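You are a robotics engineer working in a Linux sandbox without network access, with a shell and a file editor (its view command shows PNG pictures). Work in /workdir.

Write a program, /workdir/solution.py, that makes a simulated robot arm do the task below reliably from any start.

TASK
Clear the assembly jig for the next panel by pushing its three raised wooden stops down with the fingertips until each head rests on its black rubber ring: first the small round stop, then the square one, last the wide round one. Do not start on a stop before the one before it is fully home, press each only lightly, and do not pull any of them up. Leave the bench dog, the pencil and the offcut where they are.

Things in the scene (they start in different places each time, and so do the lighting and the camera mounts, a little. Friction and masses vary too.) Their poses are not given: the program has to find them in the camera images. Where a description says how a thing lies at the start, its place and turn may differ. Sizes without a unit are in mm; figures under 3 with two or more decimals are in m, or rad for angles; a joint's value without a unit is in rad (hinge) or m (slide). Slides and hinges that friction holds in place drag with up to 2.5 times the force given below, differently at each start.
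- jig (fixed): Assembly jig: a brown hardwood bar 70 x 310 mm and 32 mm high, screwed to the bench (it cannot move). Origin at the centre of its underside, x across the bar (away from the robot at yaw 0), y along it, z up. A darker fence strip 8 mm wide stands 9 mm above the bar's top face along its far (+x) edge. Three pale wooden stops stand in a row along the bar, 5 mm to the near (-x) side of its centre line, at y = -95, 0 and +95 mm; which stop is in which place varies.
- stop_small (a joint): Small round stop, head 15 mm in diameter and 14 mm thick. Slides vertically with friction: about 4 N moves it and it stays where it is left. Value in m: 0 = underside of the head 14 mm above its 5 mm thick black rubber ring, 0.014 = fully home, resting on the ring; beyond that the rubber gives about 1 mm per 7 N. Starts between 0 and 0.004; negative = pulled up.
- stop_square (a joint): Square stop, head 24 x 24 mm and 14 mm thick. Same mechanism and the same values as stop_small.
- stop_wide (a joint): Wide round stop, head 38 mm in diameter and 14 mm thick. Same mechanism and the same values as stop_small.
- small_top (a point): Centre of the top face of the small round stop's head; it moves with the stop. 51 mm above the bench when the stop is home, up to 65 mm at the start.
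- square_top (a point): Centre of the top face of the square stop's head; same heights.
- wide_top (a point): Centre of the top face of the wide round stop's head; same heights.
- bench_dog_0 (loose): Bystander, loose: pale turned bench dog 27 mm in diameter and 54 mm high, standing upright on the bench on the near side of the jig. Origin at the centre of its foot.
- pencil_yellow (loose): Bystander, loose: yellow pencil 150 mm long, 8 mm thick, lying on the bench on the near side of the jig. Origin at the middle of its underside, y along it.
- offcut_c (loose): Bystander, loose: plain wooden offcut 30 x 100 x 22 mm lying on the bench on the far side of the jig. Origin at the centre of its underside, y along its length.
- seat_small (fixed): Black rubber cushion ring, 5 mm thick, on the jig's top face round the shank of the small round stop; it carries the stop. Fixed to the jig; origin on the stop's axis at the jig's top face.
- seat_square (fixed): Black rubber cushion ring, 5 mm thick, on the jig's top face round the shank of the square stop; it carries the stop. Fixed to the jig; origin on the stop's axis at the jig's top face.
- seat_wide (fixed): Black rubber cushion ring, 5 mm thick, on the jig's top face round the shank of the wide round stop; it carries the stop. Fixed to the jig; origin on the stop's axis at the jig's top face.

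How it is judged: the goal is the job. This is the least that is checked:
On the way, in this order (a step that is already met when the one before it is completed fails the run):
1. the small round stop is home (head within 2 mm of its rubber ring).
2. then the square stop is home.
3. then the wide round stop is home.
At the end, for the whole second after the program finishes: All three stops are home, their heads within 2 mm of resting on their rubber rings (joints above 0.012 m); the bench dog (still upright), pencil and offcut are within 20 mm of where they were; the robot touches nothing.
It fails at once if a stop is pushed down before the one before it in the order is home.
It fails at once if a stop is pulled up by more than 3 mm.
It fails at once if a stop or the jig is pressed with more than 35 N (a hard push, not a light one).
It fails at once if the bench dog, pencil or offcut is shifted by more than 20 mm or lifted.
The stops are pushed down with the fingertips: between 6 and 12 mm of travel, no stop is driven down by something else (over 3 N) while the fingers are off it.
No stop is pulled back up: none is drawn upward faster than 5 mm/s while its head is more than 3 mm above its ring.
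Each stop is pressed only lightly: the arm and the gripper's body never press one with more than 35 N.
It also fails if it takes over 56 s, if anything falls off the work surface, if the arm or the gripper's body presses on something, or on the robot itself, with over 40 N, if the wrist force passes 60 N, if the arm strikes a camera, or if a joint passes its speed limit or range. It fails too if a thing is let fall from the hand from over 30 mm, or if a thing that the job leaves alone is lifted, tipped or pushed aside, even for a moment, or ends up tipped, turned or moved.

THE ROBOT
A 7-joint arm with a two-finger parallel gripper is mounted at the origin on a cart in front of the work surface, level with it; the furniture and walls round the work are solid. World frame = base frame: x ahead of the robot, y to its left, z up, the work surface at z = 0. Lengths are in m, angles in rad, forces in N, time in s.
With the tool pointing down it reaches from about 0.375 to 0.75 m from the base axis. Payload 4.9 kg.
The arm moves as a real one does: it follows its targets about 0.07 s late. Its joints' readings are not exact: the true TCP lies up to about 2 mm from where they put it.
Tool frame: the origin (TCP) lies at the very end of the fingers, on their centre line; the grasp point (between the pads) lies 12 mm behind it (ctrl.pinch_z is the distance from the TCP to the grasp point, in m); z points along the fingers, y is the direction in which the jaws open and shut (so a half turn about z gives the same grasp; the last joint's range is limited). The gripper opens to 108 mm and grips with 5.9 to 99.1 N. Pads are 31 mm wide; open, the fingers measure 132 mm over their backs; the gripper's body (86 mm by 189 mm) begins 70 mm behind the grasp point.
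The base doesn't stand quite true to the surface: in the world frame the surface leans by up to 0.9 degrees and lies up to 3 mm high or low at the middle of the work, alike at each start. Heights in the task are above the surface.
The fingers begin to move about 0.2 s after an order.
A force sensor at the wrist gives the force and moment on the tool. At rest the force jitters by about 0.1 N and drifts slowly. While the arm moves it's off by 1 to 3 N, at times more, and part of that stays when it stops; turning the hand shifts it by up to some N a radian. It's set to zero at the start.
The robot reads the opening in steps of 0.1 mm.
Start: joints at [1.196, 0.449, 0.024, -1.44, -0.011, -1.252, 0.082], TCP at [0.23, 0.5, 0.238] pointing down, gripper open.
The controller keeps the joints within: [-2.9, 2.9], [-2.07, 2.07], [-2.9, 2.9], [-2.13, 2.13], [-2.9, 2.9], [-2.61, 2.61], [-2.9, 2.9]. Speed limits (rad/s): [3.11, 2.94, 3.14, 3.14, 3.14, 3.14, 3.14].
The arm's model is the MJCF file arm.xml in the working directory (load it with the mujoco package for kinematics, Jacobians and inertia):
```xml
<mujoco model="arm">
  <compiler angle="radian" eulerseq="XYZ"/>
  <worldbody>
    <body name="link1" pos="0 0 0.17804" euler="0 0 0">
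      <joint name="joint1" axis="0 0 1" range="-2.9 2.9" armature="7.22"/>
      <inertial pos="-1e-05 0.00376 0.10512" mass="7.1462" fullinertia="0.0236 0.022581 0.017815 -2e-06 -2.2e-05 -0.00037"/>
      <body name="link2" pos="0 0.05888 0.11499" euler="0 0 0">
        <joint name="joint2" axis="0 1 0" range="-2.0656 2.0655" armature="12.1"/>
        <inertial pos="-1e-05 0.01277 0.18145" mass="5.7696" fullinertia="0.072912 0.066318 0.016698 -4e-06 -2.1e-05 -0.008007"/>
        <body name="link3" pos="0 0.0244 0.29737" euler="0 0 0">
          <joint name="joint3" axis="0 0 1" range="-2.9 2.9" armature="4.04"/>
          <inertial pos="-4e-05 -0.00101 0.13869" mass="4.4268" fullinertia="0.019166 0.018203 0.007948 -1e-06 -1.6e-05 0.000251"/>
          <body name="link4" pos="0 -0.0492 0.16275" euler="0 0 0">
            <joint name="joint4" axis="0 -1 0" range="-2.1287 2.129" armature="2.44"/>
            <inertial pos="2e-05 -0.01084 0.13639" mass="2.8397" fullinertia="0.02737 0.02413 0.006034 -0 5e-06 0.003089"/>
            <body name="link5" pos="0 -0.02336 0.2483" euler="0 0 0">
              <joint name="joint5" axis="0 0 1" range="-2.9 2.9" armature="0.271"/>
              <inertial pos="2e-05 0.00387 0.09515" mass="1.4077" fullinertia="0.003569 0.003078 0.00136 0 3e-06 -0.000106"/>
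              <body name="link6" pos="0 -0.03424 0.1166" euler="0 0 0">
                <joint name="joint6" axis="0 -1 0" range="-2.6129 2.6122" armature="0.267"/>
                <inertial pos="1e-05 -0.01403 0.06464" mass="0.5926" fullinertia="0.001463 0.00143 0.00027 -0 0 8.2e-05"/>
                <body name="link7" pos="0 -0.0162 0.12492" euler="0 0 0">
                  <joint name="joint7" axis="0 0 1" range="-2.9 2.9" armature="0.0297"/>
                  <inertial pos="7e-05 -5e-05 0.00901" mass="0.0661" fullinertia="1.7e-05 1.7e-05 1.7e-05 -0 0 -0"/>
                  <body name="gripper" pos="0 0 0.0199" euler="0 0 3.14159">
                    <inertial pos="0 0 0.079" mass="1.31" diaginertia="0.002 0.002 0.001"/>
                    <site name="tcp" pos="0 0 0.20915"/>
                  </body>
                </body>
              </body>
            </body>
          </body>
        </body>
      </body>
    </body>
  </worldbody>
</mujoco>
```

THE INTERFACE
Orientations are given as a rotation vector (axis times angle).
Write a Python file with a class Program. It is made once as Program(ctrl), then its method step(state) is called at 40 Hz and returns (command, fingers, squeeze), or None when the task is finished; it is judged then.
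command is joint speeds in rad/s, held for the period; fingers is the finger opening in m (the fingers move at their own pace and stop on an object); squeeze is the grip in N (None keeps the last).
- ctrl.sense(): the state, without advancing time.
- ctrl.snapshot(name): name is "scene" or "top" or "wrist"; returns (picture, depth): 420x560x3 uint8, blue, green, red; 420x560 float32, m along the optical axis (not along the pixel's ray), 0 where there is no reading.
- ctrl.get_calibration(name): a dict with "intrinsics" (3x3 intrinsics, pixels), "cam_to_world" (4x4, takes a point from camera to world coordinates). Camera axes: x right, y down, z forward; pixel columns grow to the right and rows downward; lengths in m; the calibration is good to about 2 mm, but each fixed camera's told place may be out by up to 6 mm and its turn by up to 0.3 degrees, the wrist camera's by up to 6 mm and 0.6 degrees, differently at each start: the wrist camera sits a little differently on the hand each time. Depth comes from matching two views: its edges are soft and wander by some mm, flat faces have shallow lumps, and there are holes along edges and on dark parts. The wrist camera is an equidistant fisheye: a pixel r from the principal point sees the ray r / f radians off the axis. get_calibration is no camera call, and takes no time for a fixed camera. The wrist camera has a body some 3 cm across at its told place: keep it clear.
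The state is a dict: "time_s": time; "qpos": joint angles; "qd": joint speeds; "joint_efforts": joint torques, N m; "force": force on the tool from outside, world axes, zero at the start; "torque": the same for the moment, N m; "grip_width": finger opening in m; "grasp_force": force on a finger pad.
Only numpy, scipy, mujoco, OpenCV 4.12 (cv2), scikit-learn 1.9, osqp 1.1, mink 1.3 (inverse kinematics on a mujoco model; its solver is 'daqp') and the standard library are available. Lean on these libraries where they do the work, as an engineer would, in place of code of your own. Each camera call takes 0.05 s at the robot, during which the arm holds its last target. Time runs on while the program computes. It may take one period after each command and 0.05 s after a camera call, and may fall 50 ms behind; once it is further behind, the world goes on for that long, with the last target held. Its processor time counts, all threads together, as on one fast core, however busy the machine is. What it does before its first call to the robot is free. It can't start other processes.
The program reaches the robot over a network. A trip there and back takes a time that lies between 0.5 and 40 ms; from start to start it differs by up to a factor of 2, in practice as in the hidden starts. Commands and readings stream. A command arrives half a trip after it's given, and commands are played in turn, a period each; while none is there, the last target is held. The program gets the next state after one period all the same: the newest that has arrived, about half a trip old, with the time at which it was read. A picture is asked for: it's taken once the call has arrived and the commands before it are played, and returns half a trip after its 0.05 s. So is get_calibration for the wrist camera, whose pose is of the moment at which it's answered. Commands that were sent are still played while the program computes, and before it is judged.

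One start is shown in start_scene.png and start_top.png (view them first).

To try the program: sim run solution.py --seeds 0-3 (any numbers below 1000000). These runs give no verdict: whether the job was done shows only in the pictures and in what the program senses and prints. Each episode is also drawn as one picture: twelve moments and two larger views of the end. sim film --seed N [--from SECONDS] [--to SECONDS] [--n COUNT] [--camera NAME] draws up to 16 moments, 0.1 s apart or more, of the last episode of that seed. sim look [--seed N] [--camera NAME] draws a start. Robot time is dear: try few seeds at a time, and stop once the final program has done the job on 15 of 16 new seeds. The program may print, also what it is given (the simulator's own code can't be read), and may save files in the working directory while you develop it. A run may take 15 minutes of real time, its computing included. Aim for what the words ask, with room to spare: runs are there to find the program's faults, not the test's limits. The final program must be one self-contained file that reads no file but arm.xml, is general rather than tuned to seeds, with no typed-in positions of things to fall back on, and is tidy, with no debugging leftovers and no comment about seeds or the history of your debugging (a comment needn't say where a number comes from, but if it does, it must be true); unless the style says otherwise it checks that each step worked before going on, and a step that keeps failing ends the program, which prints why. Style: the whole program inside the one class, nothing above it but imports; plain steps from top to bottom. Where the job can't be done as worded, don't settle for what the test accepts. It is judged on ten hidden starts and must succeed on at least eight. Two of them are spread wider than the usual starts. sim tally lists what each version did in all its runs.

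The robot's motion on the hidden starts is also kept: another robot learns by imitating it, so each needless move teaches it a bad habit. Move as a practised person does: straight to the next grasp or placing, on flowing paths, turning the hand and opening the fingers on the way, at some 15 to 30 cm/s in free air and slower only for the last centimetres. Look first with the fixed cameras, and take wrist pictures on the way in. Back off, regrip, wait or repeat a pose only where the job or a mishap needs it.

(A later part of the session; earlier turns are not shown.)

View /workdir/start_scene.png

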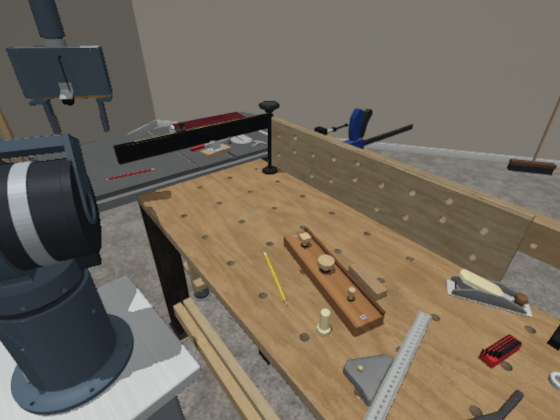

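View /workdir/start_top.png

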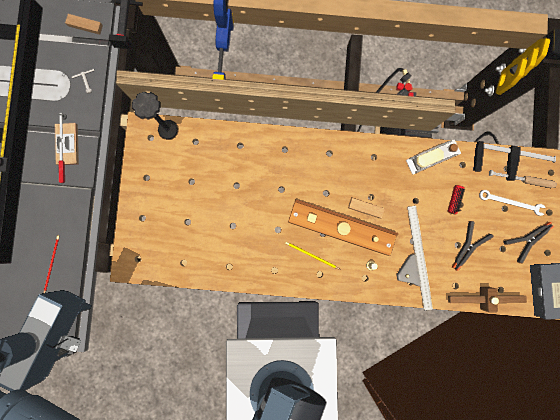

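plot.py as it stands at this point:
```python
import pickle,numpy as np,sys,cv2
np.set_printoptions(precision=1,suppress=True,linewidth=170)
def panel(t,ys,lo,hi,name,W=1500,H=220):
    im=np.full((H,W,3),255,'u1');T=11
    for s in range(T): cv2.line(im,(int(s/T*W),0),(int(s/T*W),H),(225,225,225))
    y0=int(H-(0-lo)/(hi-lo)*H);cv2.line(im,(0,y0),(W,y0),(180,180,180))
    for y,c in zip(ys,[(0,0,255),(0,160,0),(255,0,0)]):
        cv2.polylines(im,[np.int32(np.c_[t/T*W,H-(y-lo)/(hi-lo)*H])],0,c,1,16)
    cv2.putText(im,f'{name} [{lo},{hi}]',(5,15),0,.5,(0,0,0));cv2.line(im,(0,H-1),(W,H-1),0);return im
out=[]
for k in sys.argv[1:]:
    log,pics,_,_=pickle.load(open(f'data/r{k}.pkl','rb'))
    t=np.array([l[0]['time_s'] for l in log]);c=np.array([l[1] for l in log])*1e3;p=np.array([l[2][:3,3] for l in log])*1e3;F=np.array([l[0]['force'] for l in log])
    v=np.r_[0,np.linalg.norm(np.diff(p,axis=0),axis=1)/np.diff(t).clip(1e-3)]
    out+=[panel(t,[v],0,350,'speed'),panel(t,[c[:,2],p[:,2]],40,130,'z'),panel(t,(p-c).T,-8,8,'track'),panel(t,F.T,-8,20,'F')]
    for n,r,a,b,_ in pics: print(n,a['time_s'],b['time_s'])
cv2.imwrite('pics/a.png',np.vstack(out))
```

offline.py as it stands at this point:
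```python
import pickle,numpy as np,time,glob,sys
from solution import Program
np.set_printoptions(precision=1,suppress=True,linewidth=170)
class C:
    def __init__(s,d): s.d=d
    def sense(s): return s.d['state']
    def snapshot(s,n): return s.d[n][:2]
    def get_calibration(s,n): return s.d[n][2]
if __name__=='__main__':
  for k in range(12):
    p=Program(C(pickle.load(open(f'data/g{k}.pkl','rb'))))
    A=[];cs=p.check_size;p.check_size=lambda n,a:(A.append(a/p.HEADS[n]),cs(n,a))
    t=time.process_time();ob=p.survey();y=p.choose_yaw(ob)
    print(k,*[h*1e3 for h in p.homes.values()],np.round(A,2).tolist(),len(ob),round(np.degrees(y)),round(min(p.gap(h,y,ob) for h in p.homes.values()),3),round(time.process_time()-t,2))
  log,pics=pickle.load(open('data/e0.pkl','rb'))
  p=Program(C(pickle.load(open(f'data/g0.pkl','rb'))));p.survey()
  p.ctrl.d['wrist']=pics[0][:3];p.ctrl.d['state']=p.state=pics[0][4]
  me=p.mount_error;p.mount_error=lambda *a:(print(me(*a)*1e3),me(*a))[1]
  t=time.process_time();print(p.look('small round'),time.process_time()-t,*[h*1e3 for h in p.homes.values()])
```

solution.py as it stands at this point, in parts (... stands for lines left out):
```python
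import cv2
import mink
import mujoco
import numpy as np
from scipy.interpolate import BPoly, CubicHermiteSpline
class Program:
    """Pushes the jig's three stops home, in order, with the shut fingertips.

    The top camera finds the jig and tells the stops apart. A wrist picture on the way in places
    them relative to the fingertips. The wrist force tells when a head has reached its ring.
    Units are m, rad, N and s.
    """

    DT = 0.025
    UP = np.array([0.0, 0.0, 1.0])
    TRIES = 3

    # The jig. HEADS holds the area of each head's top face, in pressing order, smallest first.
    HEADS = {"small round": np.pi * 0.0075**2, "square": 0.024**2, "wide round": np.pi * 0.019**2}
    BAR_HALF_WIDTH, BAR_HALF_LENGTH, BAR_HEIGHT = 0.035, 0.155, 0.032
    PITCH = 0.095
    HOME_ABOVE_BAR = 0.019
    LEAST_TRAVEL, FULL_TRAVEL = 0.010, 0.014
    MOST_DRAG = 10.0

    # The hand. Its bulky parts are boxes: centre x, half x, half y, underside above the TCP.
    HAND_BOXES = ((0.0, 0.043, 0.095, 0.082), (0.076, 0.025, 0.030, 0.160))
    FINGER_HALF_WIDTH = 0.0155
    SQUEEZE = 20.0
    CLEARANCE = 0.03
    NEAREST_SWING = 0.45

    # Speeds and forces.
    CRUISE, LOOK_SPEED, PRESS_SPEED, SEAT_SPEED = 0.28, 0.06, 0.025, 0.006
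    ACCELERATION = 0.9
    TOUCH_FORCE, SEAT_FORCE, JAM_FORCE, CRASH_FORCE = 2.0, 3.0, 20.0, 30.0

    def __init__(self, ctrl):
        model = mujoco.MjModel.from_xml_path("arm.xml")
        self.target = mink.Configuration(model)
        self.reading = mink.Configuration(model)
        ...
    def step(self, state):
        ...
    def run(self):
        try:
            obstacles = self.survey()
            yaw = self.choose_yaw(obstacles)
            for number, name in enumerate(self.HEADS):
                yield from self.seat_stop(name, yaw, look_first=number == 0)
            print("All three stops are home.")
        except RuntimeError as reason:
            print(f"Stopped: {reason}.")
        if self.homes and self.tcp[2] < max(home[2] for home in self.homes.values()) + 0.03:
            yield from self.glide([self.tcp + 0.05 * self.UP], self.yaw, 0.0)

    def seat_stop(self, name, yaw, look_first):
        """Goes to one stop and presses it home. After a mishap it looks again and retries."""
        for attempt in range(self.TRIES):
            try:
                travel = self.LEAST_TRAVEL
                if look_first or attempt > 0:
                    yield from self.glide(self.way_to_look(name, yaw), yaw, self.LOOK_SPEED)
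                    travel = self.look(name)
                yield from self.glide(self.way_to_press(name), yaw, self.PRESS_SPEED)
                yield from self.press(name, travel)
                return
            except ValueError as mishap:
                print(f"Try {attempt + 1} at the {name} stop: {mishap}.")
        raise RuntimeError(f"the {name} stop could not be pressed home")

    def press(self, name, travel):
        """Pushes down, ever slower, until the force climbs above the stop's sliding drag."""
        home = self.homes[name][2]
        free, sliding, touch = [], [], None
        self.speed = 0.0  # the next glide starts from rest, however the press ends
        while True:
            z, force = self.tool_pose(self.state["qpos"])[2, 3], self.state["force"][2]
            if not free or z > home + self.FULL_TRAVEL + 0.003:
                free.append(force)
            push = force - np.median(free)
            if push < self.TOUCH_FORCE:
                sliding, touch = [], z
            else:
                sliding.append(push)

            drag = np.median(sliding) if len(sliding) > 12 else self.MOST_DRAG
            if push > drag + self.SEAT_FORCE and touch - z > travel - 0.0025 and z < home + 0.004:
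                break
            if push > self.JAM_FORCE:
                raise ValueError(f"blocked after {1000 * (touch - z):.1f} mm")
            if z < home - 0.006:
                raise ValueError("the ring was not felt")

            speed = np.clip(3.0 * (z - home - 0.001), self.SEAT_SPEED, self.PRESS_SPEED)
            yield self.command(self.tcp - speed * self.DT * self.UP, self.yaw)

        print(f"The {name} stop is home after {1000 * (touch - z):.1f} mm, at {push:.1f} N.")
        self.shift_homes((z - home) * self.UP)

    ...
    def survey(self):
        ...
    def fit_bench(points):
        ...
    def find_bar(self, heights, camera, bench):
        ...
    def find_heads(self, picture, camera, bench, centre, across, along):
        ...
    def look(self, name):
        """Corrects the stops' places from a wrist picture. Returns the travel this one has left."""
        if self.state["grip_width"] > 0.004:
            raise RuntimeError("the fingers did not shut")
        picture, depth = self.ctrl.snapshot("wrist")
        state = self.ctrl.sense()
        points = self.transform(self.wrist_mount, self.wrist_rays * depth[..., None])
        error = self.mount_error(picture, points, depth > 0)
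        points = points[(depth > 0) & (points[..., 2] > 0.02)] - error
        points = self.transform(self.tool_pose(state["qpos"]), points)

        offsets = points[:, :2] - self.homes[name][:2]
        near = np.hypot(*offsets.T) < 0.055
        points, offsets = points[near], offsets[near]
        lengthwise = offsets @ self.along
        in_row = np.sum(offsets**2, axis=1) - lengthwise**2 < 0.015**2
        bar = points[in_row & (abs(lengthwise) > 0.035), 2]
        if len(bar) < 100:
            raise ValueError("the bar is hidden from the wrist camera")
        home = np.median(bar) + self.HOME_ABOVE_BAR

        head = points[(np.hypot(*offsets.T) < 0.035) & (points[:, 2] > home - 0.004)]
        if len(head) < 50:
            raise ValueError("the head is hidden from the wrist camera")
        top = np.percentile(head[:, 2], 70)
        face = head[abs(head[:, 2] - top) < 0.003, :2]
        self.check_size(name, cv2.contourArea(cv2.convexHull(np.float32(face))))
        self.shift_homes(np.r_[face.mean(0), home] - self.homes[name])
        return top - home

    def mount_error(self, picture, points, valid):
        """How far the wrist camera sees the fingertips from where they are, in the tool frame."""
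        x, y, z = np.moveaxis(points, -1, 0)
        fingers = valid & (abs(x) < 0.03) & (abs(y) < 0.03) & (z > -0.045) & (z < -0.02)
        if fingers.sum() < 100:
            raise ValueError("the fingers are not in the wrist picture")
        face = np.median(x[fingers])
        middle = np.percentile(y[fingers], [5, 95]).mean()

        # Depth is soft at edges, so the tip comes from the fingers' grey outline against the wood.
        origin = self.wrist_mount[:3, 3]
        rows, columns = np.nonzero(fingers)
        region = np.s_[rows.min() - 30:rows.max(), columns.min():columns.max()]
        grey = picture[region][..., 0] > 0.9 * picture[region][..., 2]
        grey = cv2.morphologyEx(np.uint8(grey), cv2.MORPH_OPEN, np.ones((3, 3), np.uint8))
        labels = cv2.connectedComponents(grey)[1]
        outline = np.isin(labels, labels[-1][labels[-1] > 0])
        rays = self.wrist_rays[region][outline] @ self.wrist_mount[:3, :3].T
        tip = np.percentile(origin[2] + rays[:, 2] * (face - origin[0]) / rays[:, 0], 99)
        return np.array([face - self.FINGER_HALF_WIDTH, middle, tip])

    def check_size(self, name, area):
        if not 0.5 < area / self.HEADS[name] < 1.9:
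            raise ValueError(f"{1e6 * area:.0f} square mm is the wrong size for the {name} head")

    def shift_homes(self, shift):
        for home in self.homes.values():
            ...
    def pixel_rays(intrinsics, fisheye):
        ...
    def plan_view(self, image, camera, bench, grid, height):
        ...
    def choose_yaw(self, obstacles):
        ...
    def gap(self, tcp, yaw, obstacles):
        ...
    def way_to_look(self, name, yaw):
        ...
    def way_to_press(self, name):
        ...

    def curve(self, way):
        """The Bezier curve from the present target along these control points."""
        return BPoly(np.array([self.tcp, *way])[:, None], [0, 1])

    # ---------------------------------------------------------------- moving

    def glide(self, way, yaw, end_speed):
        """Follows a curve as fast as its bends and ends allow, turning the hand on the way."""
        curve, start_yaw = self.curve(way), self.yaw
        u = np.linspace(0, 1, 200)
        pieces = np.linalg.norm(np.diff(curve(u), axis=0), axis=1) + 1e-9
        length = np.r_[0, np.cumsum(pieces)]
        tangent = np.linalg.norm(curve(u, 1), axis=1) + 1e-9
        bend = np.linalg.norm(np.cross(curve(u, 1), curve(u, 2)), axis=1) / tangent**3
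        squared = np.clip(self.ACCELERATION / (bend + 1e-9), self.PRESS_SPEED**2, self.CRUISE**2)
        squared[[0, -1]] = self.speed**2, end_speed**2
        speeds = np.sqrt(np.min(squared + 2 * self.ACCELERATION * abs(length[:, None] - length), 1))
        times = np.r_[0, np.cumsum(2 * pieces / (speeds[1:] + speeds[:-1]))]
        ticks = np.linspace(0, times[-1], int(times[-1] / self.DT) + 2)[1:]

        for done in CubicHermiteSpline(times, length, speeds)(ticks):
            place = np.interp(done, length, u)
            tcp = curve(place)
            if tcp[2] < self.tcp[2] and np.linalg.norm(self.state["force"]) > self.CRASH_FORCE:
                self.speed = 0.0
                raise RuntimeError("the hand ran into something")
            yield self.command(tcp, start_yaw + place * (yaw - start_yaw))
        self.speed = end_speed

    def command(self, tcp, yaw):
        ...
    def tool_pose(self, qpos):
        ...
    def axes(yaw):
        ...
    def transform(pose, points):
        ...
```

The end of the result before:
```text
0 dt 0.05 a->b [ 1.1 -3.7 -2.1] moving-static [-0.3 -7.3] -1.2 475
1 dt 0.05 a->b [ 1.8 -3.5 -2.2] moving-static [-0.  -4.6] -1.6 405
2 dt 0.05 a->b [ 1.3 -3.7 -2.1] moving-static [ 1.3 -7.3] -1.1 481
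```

```bash
cd /workdir; cat > fing.py <<'E'
from offline import *
import cv2
R=[];ims=[]
for k in range(12):
    d=pickle.load(open(f'data/g{k}.pkl','rb'));p=Program(C(d));im,dep,_=d['wrist']
    P=p.transform(p.wrist_mount,p.wrist_rays*dep[...,None])*1e3;x,y,z=np.moveaxis(P,-1,0)
    row=[]
    for s in(-1,1):
        m=(dep>0)&(abs(x)<30)&(s*y>40)&(s*y<80)&(z>-45)&(z<-20)
        ym=np.percentile(s*y[m],50);f=m&(s*y>np.percentile(s*y[m],55))
        row+=[np.median(x[f]),np.percentile(x[m],2),np.percentile(x[m],90)]
    # gripper body front face
    m=(dep>0)&(abs(y)<50)&(z>-140)&(z<-100)&(x>20)&(x<60);row.append(np.median(x[m]))
    R.append(row);print(k,np.array(row))
    if k in(0,11): ims.append(cv2.resize(np.clip(im[220:320,110:210]*2.,0,255).astype('u1'),None,fx=7,fy=7,interpolation=0))
print(np.mean(R,0),np.std(R,0))
cv2.imwrite('pics/a.png',np.hstack(ims))
E
python fing.py
```

View /workdir/pics/a.png

```text
0 [ 11.3 -14.3  11.8  12.1 -13.5  12.9  23.4]
1 [ 10.4 -14.9  11.   10.2 -15.2  10.6  21.6]
2 [ 11.8 -14.2  12.6  13.  -12.7  13.4  23.9]
3 [ 14.4 -11.1  15.2  15.3  -9.9  15.8  26.7]
4 [15.2 -6.  15.8 16.2 -3.8 16.7 27.6]
5 [18.4 -3.4 19.4 18.8 -2.6 19.2 30.1]
6 [ 13.8 -12.3  14.3  14.5 -11.   15.   25.8]
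7 [ 12.8 -12.1  13.8  14.4 -10.2  14.9  25.9]
8 [ 13.2 -12.4  14.1  12.6 -12.   13.2  24.6]
9 [ 10.8 -13.7  11.7  12.  -11.9  12.4  22.7]
10 [ 14.5 -10.   15.2  15.2 -10.9  15.7  25.8]
11 [  9.7 -15.1  10.4   9.8 -14.8  10.3  21.5]
[ 13.  -11.6  13.8  13.7 -10.7  14.2  25. ] [2.3 3.5 2.4 2.5 3.7 2.4 2.4]
```

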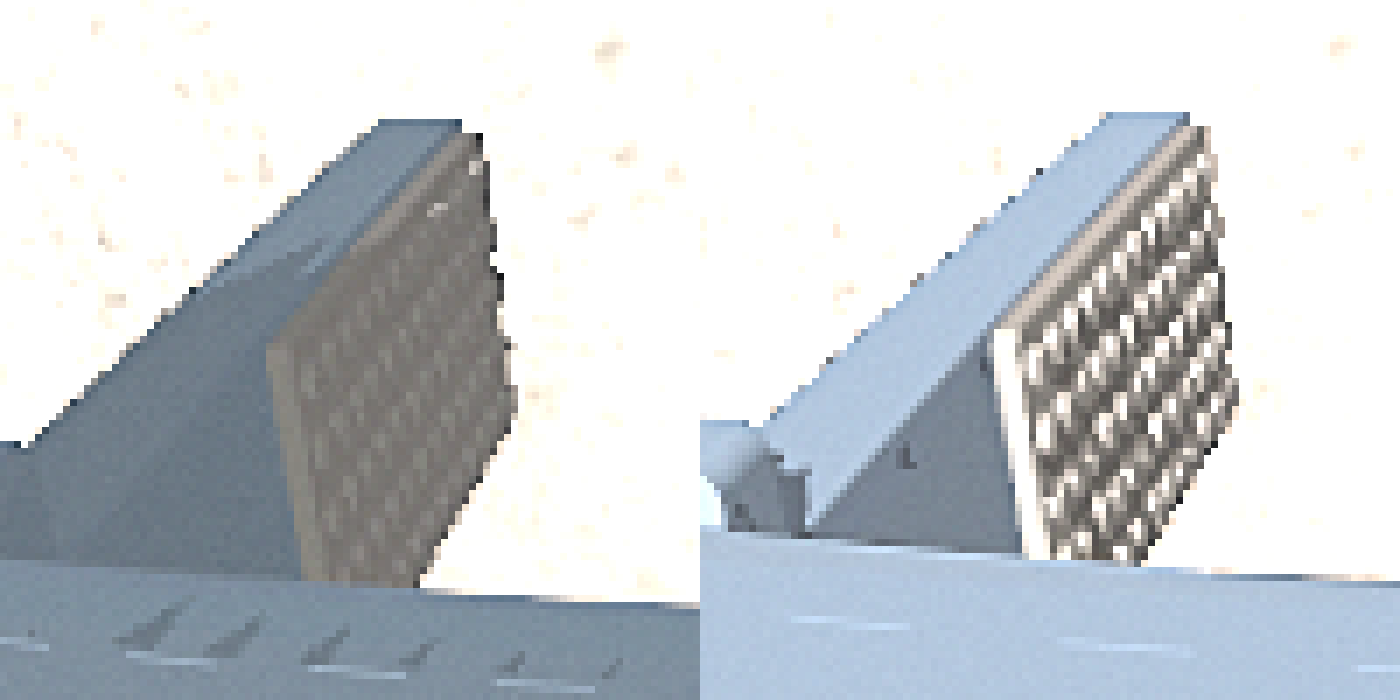

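```bash
cd /workdir; python - <<'E'
s=open('solution.py').read()
def R(a,b):
    global s
    assert s.count(a)==1,a
    s=s.replace(a,b)
R("FINGER_HALF_WIDTH = 0.0155","FINGER_HALF_WIDTH = 0.0145")
R("    DT = 0.025\n","    DT, PICTURE_TIME = 0.025, 0.05\n")
R("""        picture, depth = self.ctrl.snapshot("wrist")
        state = self.ctrl.sense()
""","""        before = self.ctrl.sense()
        picture, depth = self.ctrl.snapshot("wrist")
        after = self.ctrl.sense()
        motion = CubicHermiteSpline(*([before[key], after[key]] for key in ("time_s", "qpos", "qd")))
        tool = self.tool_pose(motion(after["time_s"] - self.PICTURE_TIME))

""")
R("""        points = points[(depth > 0) & (points[..., 2] > 0.02)] - error
        points = self.transform(self.tool_pose(state["qpos"]), points)
""","""        points = self.transform(tool, points[(depth > 0) & (points[..., 2] > 0.02)] - error)
""")
a=s.index("        x, y, z = np.moveaxis(points");b=s.index("    def check_size")
s=s[:a]+'''        x, y, z = np.moveaxis(points, -1, 0)
        fingers = valid & (abs(x) < 0.03) & (abs(y) < 0.03) & (z > -0.045) & (z < 0.012)
        shanks = fingers & (z < -0.02)
        if shanks.sum() < 100:
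            raise ValueError("the fingers are not in the wrist picture")
        side = np.median(x[shanks])
        middle = np.percentile(y[shanks], [5, 95]).mean()

        # Depth is soft at edges, so the tips' ends come from their blue-grey outline on the wood.
        blueness = picture[..., 0] / np.float32(picture[..., 2]).clip(1)
        outline = cv2.dilate(np.uint8(fingers), np.ones((7, 7), np.uint8)) > 0
        outline &= blueness > 0.85 * np.percentile(blueness[shanks], 60)
        rays = self.wrist_rays[outline] @ self.wrist_mount[:3, :3].T
        origin = self.wrist_mount[:3, 3]
        tip = np.percentile(origin[2] + rays[:, 2] * (side - origin[0]) / rays[:, 0], 98.5)

        error = np.array([side - self.FINGER_HALF_WIDTH, middle, tip])
        if abs(error).max() > 0.014:
            raise ValueError("the fingertips were not made out")
        return error

'''+s[b:]
R("""            if not free or z > home + self.FULL_TRAVEL + 0.003:
                free.append(force)
            push = force - np.median(free)
            if push < self.TOUCH_FORCE:
                sliding, touch = [], z
""","""            push = force - np.median(free or [force])
            if push < self.TOUCH_FORCE or z > home + self.FULL_TRAVEL + 0.004:
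                free.append(force)
                sliding, touch = [], z
""")
R("if z < home - 0.006:","if z < home - 0.008:")
R("CRUISE, LOOK_SPEED, PRESS_SPEED, SEAT_SPEED = 0.28, 0.06, 0.025, 0.006","CRUISE, CLOSING_SPEED, LOOK_SPEED, PRESS_SPEED, SEAT_SPEED = 0.27, 0.15, 0.09, 0.025, 0.006")
R("ACCELERATION = 0.9","ACCELERATION = 0.8")
R("""                travel = self.LEAST_TRAVEL
                if look_first or attempt > 0:
                    yield from self.glide(self.way_to_look(name, yaw), yaw, self.LOOK_SPEED)
                    travel = self.look(name)
                yield from self.glide(self.way_to_press(name), yaw, self.PRESS_SPEED)
""","""                travel, speed = self.LEAST_TRAVEL, self.CRUISE
                if look_first or attempt > 0:
                    yield from self.glide(self.way_to_look(name, yaw), yaw, speed, self.LOOK_SPEED)
                    travel, speed = self.look(name), self.CLOSING_SPEED
                yield from self.glide(self.way_to_press(name), yaw, speed, self.PRESS_SPEED)
""")
R("self.yaw, 0.0)\n\n    def seat","self.yaw, self.CRUISE, 0.0)\n\n    def seat")
R("way, yaw, end_speed)","way, yaw, top_speed, end_speed)")
R("self.PRESS_SPEED**2, self.CRUISE**2","self.PRESS_SPEED**2, top_speed**2")
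open('solution.py','w').write(s)
E
sed -i 's/,yaw,0\.)/,yaw,.27,0.)/' devtail.py; cat solution.py devtail.py > dev.py; sim run dev.py --seeds 3-8
```

```text
seed 3: ran (11.35 s, 0.12 s of it while the program computed)
  peaks (forces smoothed over 0.04 s; joint_speed as a share of its limit): {'wrist_N': 18.49, 'joint_speed': 0.2}
  printed:
    mount [ 0.7 -1.2 -4.3]
    look shift [2.8 6.7 4.4] travel 11.1 v [  56. -145.  -71.]
    The small round stop is home after 12.0 mm, at 14.4 N.
       home err 0.4 t 4.0
    The square stop is home after 11.9 mm, at 12.3 N.
       home err -0.4 t 6.175
    The wide round stop is home after 13.5 mm, at 15.7 N.
       home err -0.6 t 8.425
    All three stops are home.
    end 8.95
    CHECK small round above home -0.4 pressed-centre [4.2 2.5 1.5]
    CHECK square above home 0.1 pressed-centre [1.3 1.6 1.1]
    CHECK wide round above home 0.2 pressed-centre [-0.3  0.4  0.5]
    saved 3
seed 4: ran (11.4 s, 0.12 s of it while the program computed)
  peaks (forces smoothed over 0.04 s; joint_speed as a share of its limit): {'wrist_N': 14.97, 'joint_speed': 0.34}
  printed:
    mount [ 1.3 -1.   2.2]
    look shift [ 7.4 -0.8  5.8] travel 10.4 v [  84. -133.  -73.]
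    The small round stop is home after 10.8 mm, at 10.4 N.
       home err 1.1 t 4.125
    The square stop is home after 14.1 mm, at 12.5 N.
       home err 0.4 t 6.525
    The wide round stop is home after 12.2 mm, at 13.1 N.
       home err -0.1 t 8.7
    All three stops are home.
    end 9.225
    CHECK small round above home -0.3 pressed-centre [-1.8 -0.3  1.5]
    CHECK square above home 0.1 pressed-centre [5.  1.9 2. ]
    CHECK wide round above home 0.2 pressed-centre [1.4 0.7 1.6]
    saved 4
seed 5: ran (11.65 s, 0.12 s of it while the program computed)
  peaks (forces smoothed over 0.04 s; joint_speed as a share of its limit): {'wrist_N': 16.29, 'joint_speed': 0.19}
  printed:
    mount [4.2 0.4 2.9]
    look shift [ 3.2 -0.   5.6] travel 12.2 v [  76. -138.  -72.]
    The small round stop is home after 12.5 mm, at 13.7 N.
       home err 0.1 t 4.25
    The square stop is home after 11.6 mm, at 8.9 N.
       home err 0.1 t 6.35
    The wide round stop is home after 14.4 mm, at 10.9 N.
       home err 0.3 t 8.725
    All three stops are home.
    end 9.25
    CHECK small round above home 0.5 pressed-centre [1.6 1.2 0.7]
    CHECK square above home 0.3 pressed-centre [-1.   0.1 -0. ]
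    CHECK wide round above home 0.2 pressed-centre [2.9 1.3 1.5]
    saved 6
seed 6: ran (11.82 s, 0.12 s of it while the program computed)
  peaks (forces smoothed over 0.04 s; joint_speed as a share of its limit): {'wrist_N': 16.33, 'joint_speed': 0.19}
  printed:
    mount [-0.1  0.7 -5.9]
    look shift [ 1.4  3.5 -3.2] travel 13.1 v [  67. -147.  -68.]
    The small round stop is home after 13.7 mm, at 15.0 N.
       home err 1.5 t 4.2917
    The square stop is home after 11.3 mm, at 7.9 N.
       home err 0.7 t 6.2917
    The wide round stop is home after 12.7 mm, at 12.0 N.
       home err -0.8 t 8.8917
    All three stops are home.
    end 9.4167
    CHECK small round above home 0.0 pressed-centre [2.2 0.8 2.5]
    CHECK square above home -0.0 pressed-centre [3.1 2.3 2.9]
    CHECK wide round above home 0.4 pressed-centre [-0.2 -0.1  1.8]
    saved 5
seed 7: ran (11.29 s, 0.12 s of it while the program computed)
  peaks (forces smoothed over 0.04 s; joint_speed as a share of its limit): {'wrist_N': 13.69, 'joint_speed': 0.53}
  printed:
    mount [-0.3 -2.8 -3.2]
    look shift [ 1.3  0.1 -1.9] travel 11.4 v [  92. -134.  -73.]
    The small round stop is home after 12.1 mm, at 12.4 N.
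       home err 2.2 t 4.1667
    The square stop is home after 10.3 mm, at 12.5 N.
       home err 0.4 t 6.2667
    The wide round stop is home after 13.4 mm, at 9.6 N.
       home err 0.3 t 8.3667
    All three stops are home.
    end 8.8917
    CHECK small round above home -0.4 pressed-centre [5.  0.1 4.4]
    CHECK square above home 0.4 pressed-centre [ 2.2 -0.   3. ]
    CHECK wide round above home 0.2 pressed-centre [0.  1.3 2.4]
    saved 7
seed 8: ran (11.47 s, 0.12 s of it while the program computed)
  peaks (forces smoothed over 0.04 s; joint_speed as a share of its limit): {'wrist_N': 14.89, 'joint_speed': 0.4}
  printed:
    mount [-1.4 -3.2 -1.9]
    look shift [ 2.4  2.5 -0.3] travel 11.5 v [ 112. -110.  -77.]
    The small round stop is home after 12.4 mm, at 14.1 N.
       home err 0.4 t 3.9417
    The square stop is home after 11.8 mm, at 12.6 N.
       home err 0.2 t 6.0917
    The wide round stop is home after 11.9 mm, at 11.9 N.
       home err 0.1 t 8.5417
    All three stops are home.
    end 9.0667
    CHECK small round above home 0.1 pressed-centre [1.2 1.1 1.3]
    CHECK square above home 0.0 pressed-centre [3.1 1.8 2.4]
    CHECK wide round above home 0.2 pressed-centre [-1.3  0.9  0.2]
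    saved 8
seed 3 drawn, picture: /workdir/pics/film_22_3.png
seed 4 drawn, picture: /workdir/pics/film_22_4.png
seed 5 drawn, picture: /workdir/pics/film_22_5.png
seed 6 drawn, picture: /workdir/pics/film_22_6.png
seed 7 drawn, picture: /workdir/pics/film_22_7.png
seed 8 drawn, picture: /workdir/pics/film_22_8.png
6 run
```

```bash
cd /workdir; python plot.py 5 7; python - <<'E'
import pickle,numpy as np
np.set_printoptions(precision=2,suppress=True,linewidth=170)
for k in range(3,9):
    log=pickle.load(open(f'/workdir/data/r{k}.pkl','rb'))[0]
    L=[l for l in log if l[0]['time_s']<8.8]
    q=np.array([l[0]['qpos'] for l in L]);qd=np.array([l[0]['qd'] for l in L])
    print(k,abs(qd).max(0),q.min(0),q.max(0),'tilt',np.degrees(max(np.arccos(-l[2][2,2]) for l in L)).round(2))
E
python timing.py 3 4 5 6 7 8
```

View /workdir/pics/a.png

View /workdir/pics/film_22_7.png

```text
top 0.0 0.05
wrist 2.5917 2.6417
wrist 10.4667 10.5167
top 0.0 0.05
wrist 2.5667 2.6167
wrist 9.9417 9.9917
3 [0.62 0.33 0.01 0.54 0.02 0.46 0.58] [-0.24  0.29  0.02 -2.02 -0.02 -1.25 -0.09] [ 1.2   0.51  0.02 -1.44 -0.01 -0.63  0.41] tilt 0.45
4 [0.6  0.3  0.01 0.52 0.02 0.29 0.48] [ 0.07  0.3   0.02 -1.91 -0.02 -1.25 -0.12] [ 1.2   0.67  0.02 -1.44 -0.01 -0.74  0.25] tilt 0.43
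5 [0.59 0.29 0.   0.5  0.02 0.29 0.51] [-0.17  0.3   0.02 -1.85 -0.02 -1.25 -0.06] [ 1.2   0.69  0.02 -1.44 -0.01 -0.74  0.28] tilt 0.41
6 [0.6  0.27 0.   0.53 0.02 0.31 0.54] [-0.09  0.3   0.02 -1.91 -0.02 -1.25 -0.1 ] [ 1.2   0.58  0.02 -1.44 -0.01 -0.72  0.29] tilt 0.36
7 [0.51 0.37 0.   0.58 0.01 0.37 0.56] [-0.09  0.42  0.02 -1.57 -0.02 -1.25 -0.06] [ 1.2   0.88  0.02 -1.16 -0.01 -0.88  0.25] tilt 0.29
8 [0.5  0.32 0.01 0.44 0.01 0.33 0.42] [ 0.22  0.43  0.02 -1.61 -0.02 -1.25 -0.07] [ 1.2   0.82  0.02 -1.31 -0.01 -0.87  0.22] tilt 0.38
3 dt 0.05 a->b [ 1.8 -4.8 -2.7] moving-static [ 4.6 -8.7] -2.4 457
4 dt 0.05 a->b [ 2.9 -4.  -2.8] moving-static [ 0.1 -6.7] -1.8 511
5 dt 0.05 a->b [ 2.  -4.7 -2.7] moving-static [ 3.2 -8.5] -2.4 685
6 dt 0.05 a->b [ 2.4 -4.4 -2.7] moving-static [ 2.1 -8.3] -2.2 358
7 dt 0.05 a->b [ 2.2 -4.7 -2.8] moving-static [  3.  -10.4] -1.8 234
8 dt 0.05 a->b [ 3.6 -3.6 -2.9] moving-static [ 4.  -7.5] -2.7 411
```

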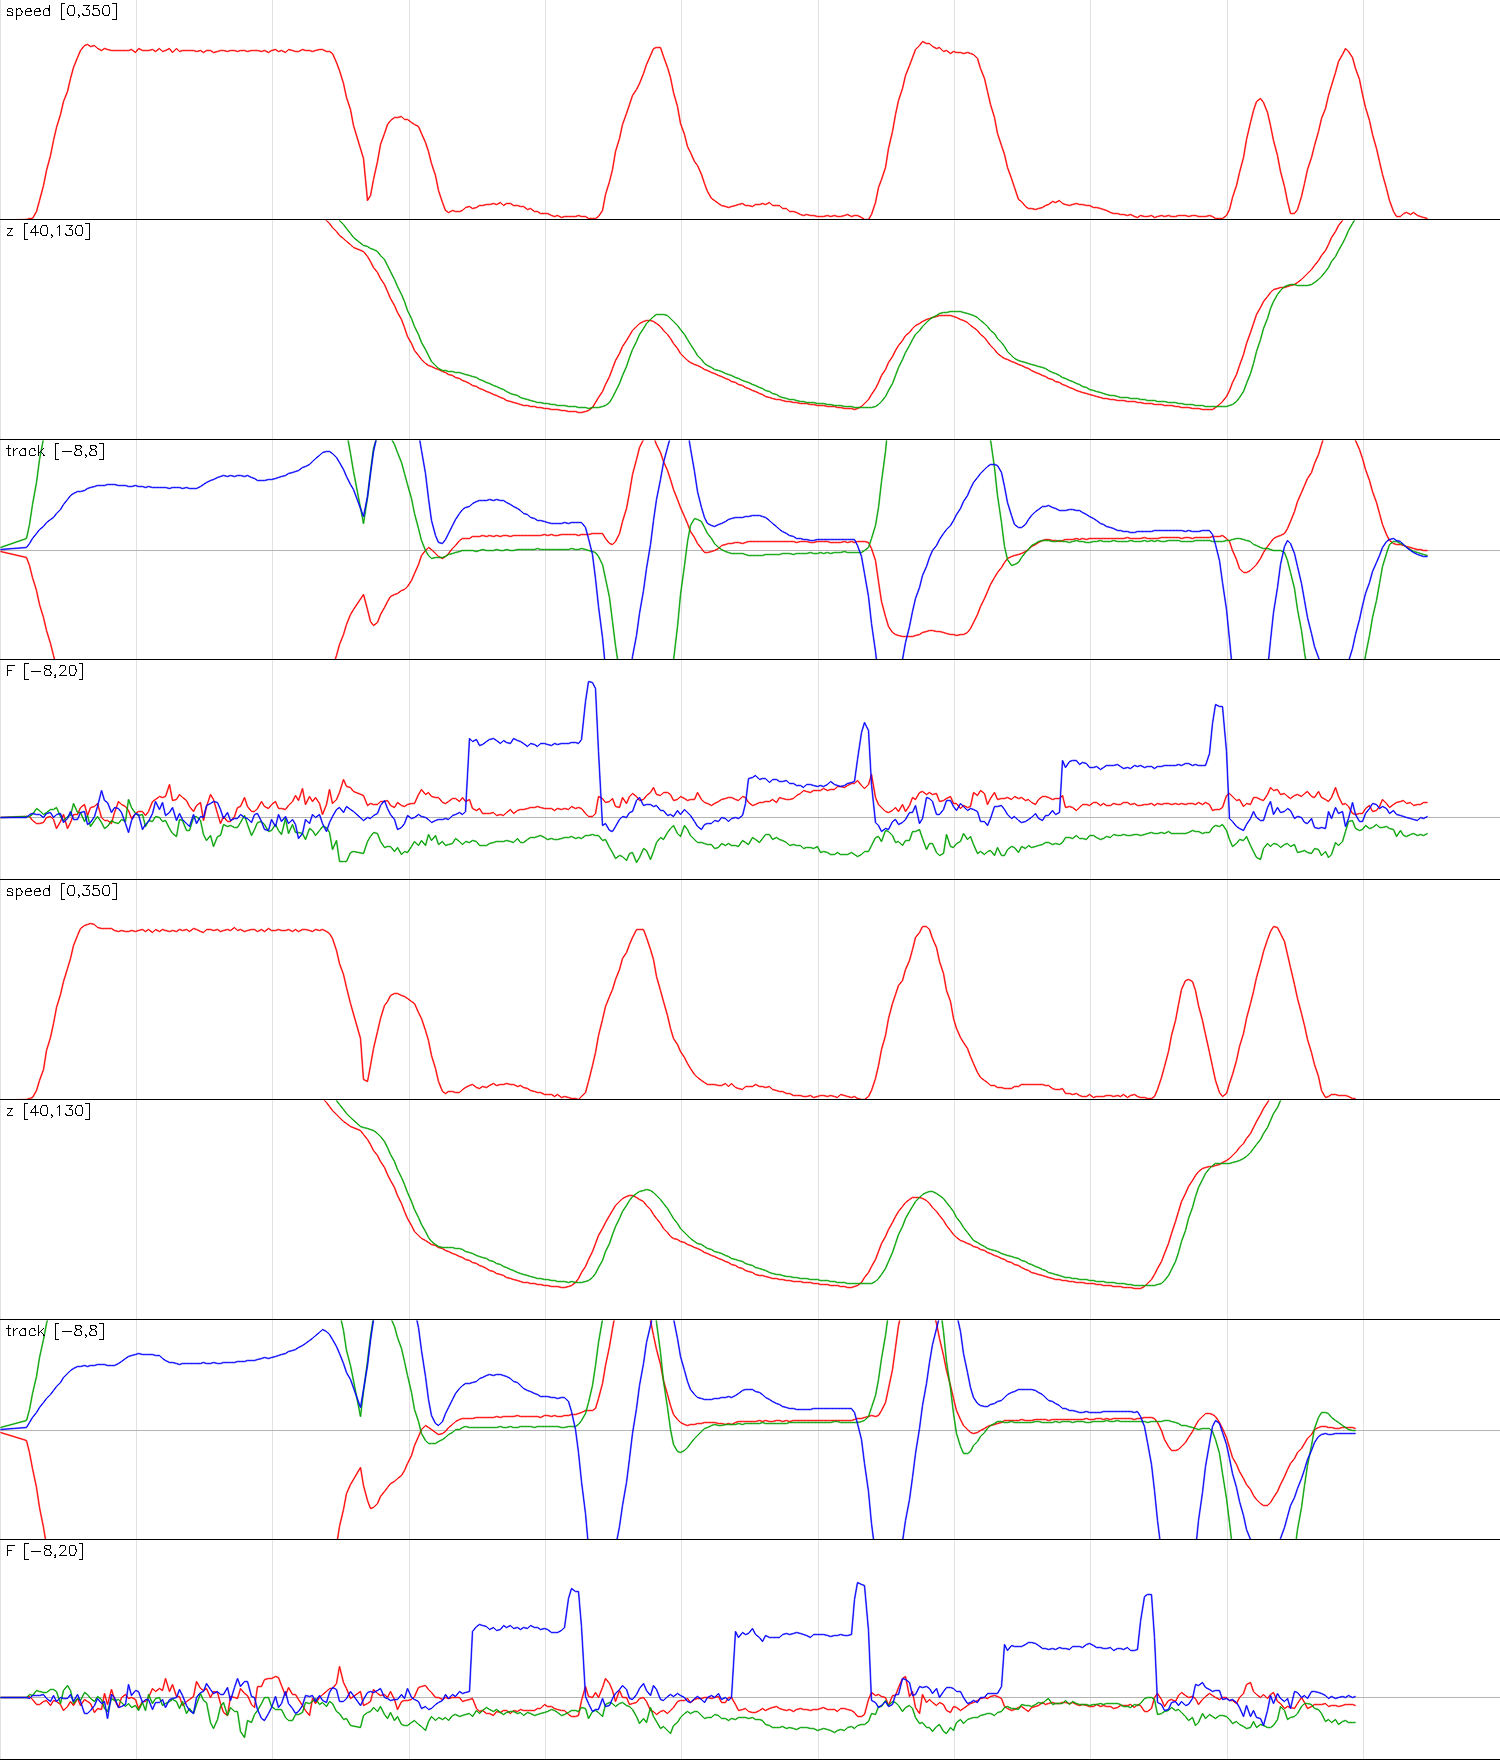

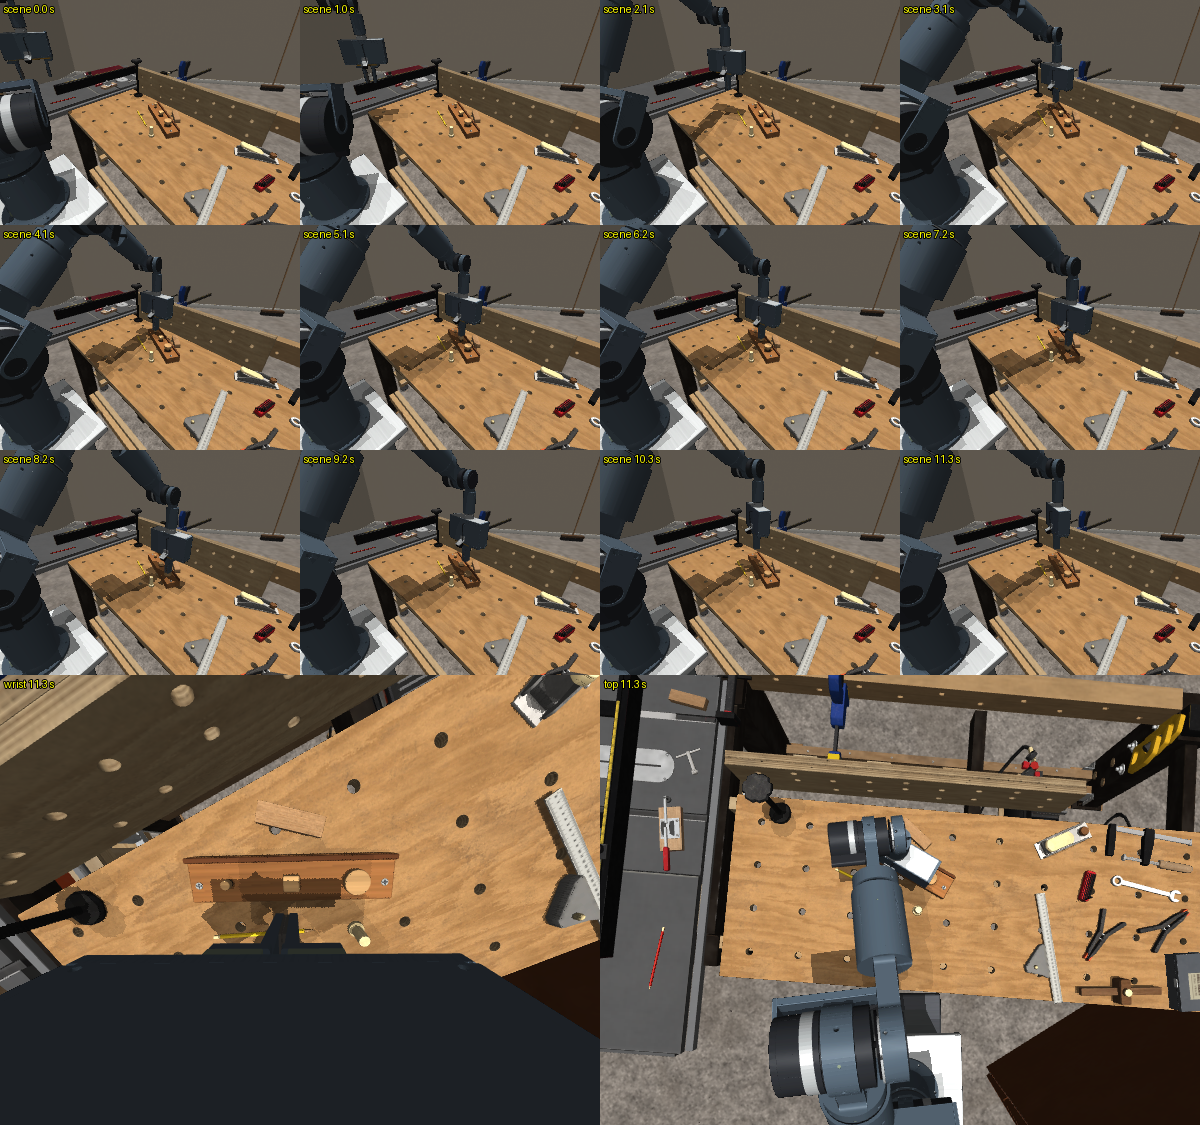

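```bash
cd /workdir; sed -i 's/and z < home + 0.004:/and z < home + 0.005:/' solution.py; cat > ext.py <<'E'
from offline import *
d=pickle.load(open('data/g0.pkl','rb'))
# wrist size margins
for k in range(9):
    log,pics,m,r=pickle.load(open(f'data/r{k}.pkl','rb'))
    dd=dict(d);dd['top']=pics[0][1]+(pics[0][4],);p=Program(C(dd));p.survey();p.wrist_mount,p.wrist_rays=m,r
    it=iter(pics[1][2:4]);p.ctrl.sense=lambda:next(it);p.ctrl.snapshot=lambda n:pics[1][1];p.state=pics[1][2]
    p.check_size=lambda n,a:print(k,'area ratio',round(a/p.HEADS[n],2),end=' ');t=time.process_time();p.look('small round');print(round(time.process_time()-t,3))
p=Program(C(d));ob=p.survey()
for x,y,a in [(.40,0,0),(.43,-.05,40),(.43,.1,-40),(.42,-.25,-30),(.45,.27,20),(.62,.25,-10),(.64,.22,-35),(.60,.25,35),(.69,0,-6),(.66,0,-55),(.66,-.1,40),(.62,-.28,0)]:
  for order in ((1,0,-1),(-1,1,0)):
    p=Program(C(d));al=p.axes(np.radians(a))[1];p.along=al
    for n,o in zip(p.HEADS,order): p.homes[n]=np.r_[np.array([x,y])+o*.095*al,.053]
    try: yaw=p.choose_yaw(ob)
    except RuntimeError as e: print(x,y,a,e);continue
    E=[];G=[];V=[];T=[]
    def play(g):
        for v,_,_ in g:
            M=p.tool_pose(p.target.q);E.append(np.linalg.norm(M[:3,3]-p.tcp));G.append(p.gap(p.tcp,p.yaw,ob));V.append(abs(v).max());T.append(np.arccos(min(1,-M[2,2])))
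    play(p.glide(p.way_to_look('small round',yaw),yaw,.27,.09))
    for n in p.HEADS:
        play(p.glide(p.way_to_press(n),yaw,.27,.025));play(p.glide([p.homes[n]],yaw,.025,0))
    r=[np.hypot(*h[:2]) for h in p.homes.values()]
    print(x,y,a,order,'r %.3f-%.3f turn %.0f err %.2fmm gap %.0f qd %.2f tilt %.1f'%(min(r),max(r),np.degrees(yaw-np.arctan2(y,x)),max(E)*1e3,min(G)*1e3,max(V),np.degrees(max(T))))
E
python ext.py
cat > faulttail.py <<'E'

B2=Program
class Program(B2):
    def seat_stop(s,name,yaw,look_first):
        if name=='square': s.shift_homes(np.r_[.03*s.along,0]*0.0); s.homes['square'][:2]+=0; s.fault=True
        yield from super().seat_stop(name,yaw,look_first)
    def press(s,name,travel):
        if name=='square' and s.fault:
            s.fault=False; travel=0.03   # makes the seat look like a blockage
        yield from super().press(name,travel)
    def way_to_press(s,name):
        w=super().way_to_press(name)
        if name=='wide round' and not hasattr(s,'missed'):
            s.missed=True
            for p in w[1:]: p[:2]+=.042*s.along*np.sign((s.tcp-p)[:2]@s.along)
        return w
E
cat solution.py devtail.py faulttail.py > fault.py; sim run fault.py --seeds 9
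```

```text
0 area ratio 0.66 0.032
1 area ratio 0.66 0.019
2 area ratio 0.74 0.027
3 area ratio 0.68 0.023
4 area ratio 0.78 0.022
5 area ratio 0.62 0.026
6 area ratio 0.64 0.016
7 area ratio 0.7 0.024
8 area ratio 0.71 0.025
0.4 0 0 (1, 0, -1) r 0.400-0.411 turn 0 err 0.07mm gap 294 qd 0.66 tilt 0.1
0.4 0 0 (-1, 1, 0) r 0.400-0.411 turn 0 err 0.07mm gap 294 qd 0.70 tilt 0.1
0.43 -0.05 40 (1, 0, -1) r 0.370-0.506 turn -0 err 0.34mm gap 204 qd 1.81 tilt 0.6
0.43 -0.05 40 (-1, 1, 0) r 0.370-0.506 turn -0 err 0.34mm gap 204 qd 1.81 tilt 0.6
0.43 0.1 -40 (1, 0, -1) r 0.370-0.521 turn 0 err 0.32mm gap 182 qd 1.59 tilt 0.6
0.43 0.1 -40 (-1, 1, 0) r 0.370-0.521 turn 0 err 0.49mm gap 182 qd 1.87 tilt 0.9
0.42 -0.25 -30 (1, 0, -1) r 0.489-0.499 turn 0 err 0.05mm gap 221 qd 0.71 tilt 0.0
0.42 -0.25 -30 (-1, 1, 0) r 0.489-0.499 turn 0 err 0.05mm gap 221 qd 0.64 tilt 0.0
0.45 0.27 20 (1, 0, -1) r 0.515-0.551 turn 0 err 0.04mm gap 184 qd 0.51 tilt 0.0
0.45 0.27 20 (-1, 1, 0) r 0.515-0.551 turn 0 err 0.05mm gap 184 qd 0.55 tilt 0.0
0.62 0.25 -10 (1, 0, -1) r 0.623-0.723 turn -70 err 0.10mm gap 13 qd 1.66 tilt 0.0
0.62 0.25 -10 (-1, 1, 0) r 0.623-0.723 turn -70 err 0.09mm gap 13 qd 1.50 tilt 0.0
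0.64 0.22 -35 there is no room for the hand above the stops
0.64 0.22 -35 there is no room for the hand above the stops
0.6 0.25 35 (1, 0, -1) r 0.636-0.677 turn 0 err 0.04mm gap 47 qd 0.46 tilt 0.0
0.6 0.25 35 (-1, 1, 0) r 0.636-0.677 turn 0 err 0.04mm gap 47 qd 0.49 tilt 0.0
0.69 0 -6 (1, 0, -1) r 0.687-0.706 turn 0 err 0.03mm gap 34 qd 0.58 tilt 0.0
0.69 0 -6 (-1, 1, 0) r 0.687-0.706 turn 0 err 0.03mm gap 34 qd 0.56 tilt 0.0
0.66 0 -55 (1, 0, -1) r 0.585-0.740 turn -5 err 0.07mm gap 27 qd 1.03 tilt 0.0
0.66 0 -55 (-1, 1, 0) r 0.585-0.740 turn -5 err 0.07mm gap 27 qd 1.05 tilt 0.0
0.66 -0.1 40 (1, 0, -1) r 0.600-0.741 turn 5 err 0.08mm gap 23 qd 1.04 tilt 0.0
0.66 -0.1 40 (-1, 1, 0) r 0.600-0.741 turn 5 err 0.07mm gap 23 qd 0.94 tilt 0.0
0.62 -0.28 0 (1, 0, -1) r 0.647-0.725 turn 0 err 0.05mm gap 57 qd 0.75 tilt 0.0
0.62 -0.28 0 (-1, 1, 0) r 0.647-0.725 turn 0 err 0.05mm gap 57 qd 0.73 tilt 0.0
seed 9: ran (19.57 s, 0.12 s of it while the program computed)
  peaks (forces smoothed over 0.04 s; joint_speed as a share of its limit): {'wrist_N': 22.62, 'joint_speed': 0.2}
  printed:
    mount [ 0.5  1.1 -2. ]
    look shift [-3.3 -2.8  4.7] travel 10.6 v [   9. -161.  -61.]
    The small round stop is home after 11.8 mm, at 7.8 N.
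       home err -1.4 t 5.3667
    Try 1 at the square stop: blocked after 13.4 mm.
    mount [ 0.7  1.3 -2.4]
    look shift [-0.6  0.1  0.8] travel 0.1 v [-34. 152.  42.]
    The square stop is home after 0.2 mm, at 13.4 N.
       home err -0.7 t 10.3917
    Try 1 at the wide round stop: the ring was not felt.
    mount [ 0.6  1.3 -2.3]
    look shift [0.1 0.3 1. ] travel 11.0 v [  9. 181.  12.]
    The wide round stop is home after 11.9 mm, at 11.5 N.
       home err -0.8 t 16.6417
    All three stops are home.
    end 17.1667
    CHECK small round above home -0.2 pressed-centre [-0.7 -0.2 -1. ]
    CHECK square above home 0.2 pressed-centre [ 0.8 -0.1 -0.4]
    CHECK wide round above home 0.1 pressed-centre [4.4 1.4 0.4]
    saved 9
seed 9 drawn, picture: /workdir/pics/film_23_9.png
1 run
```

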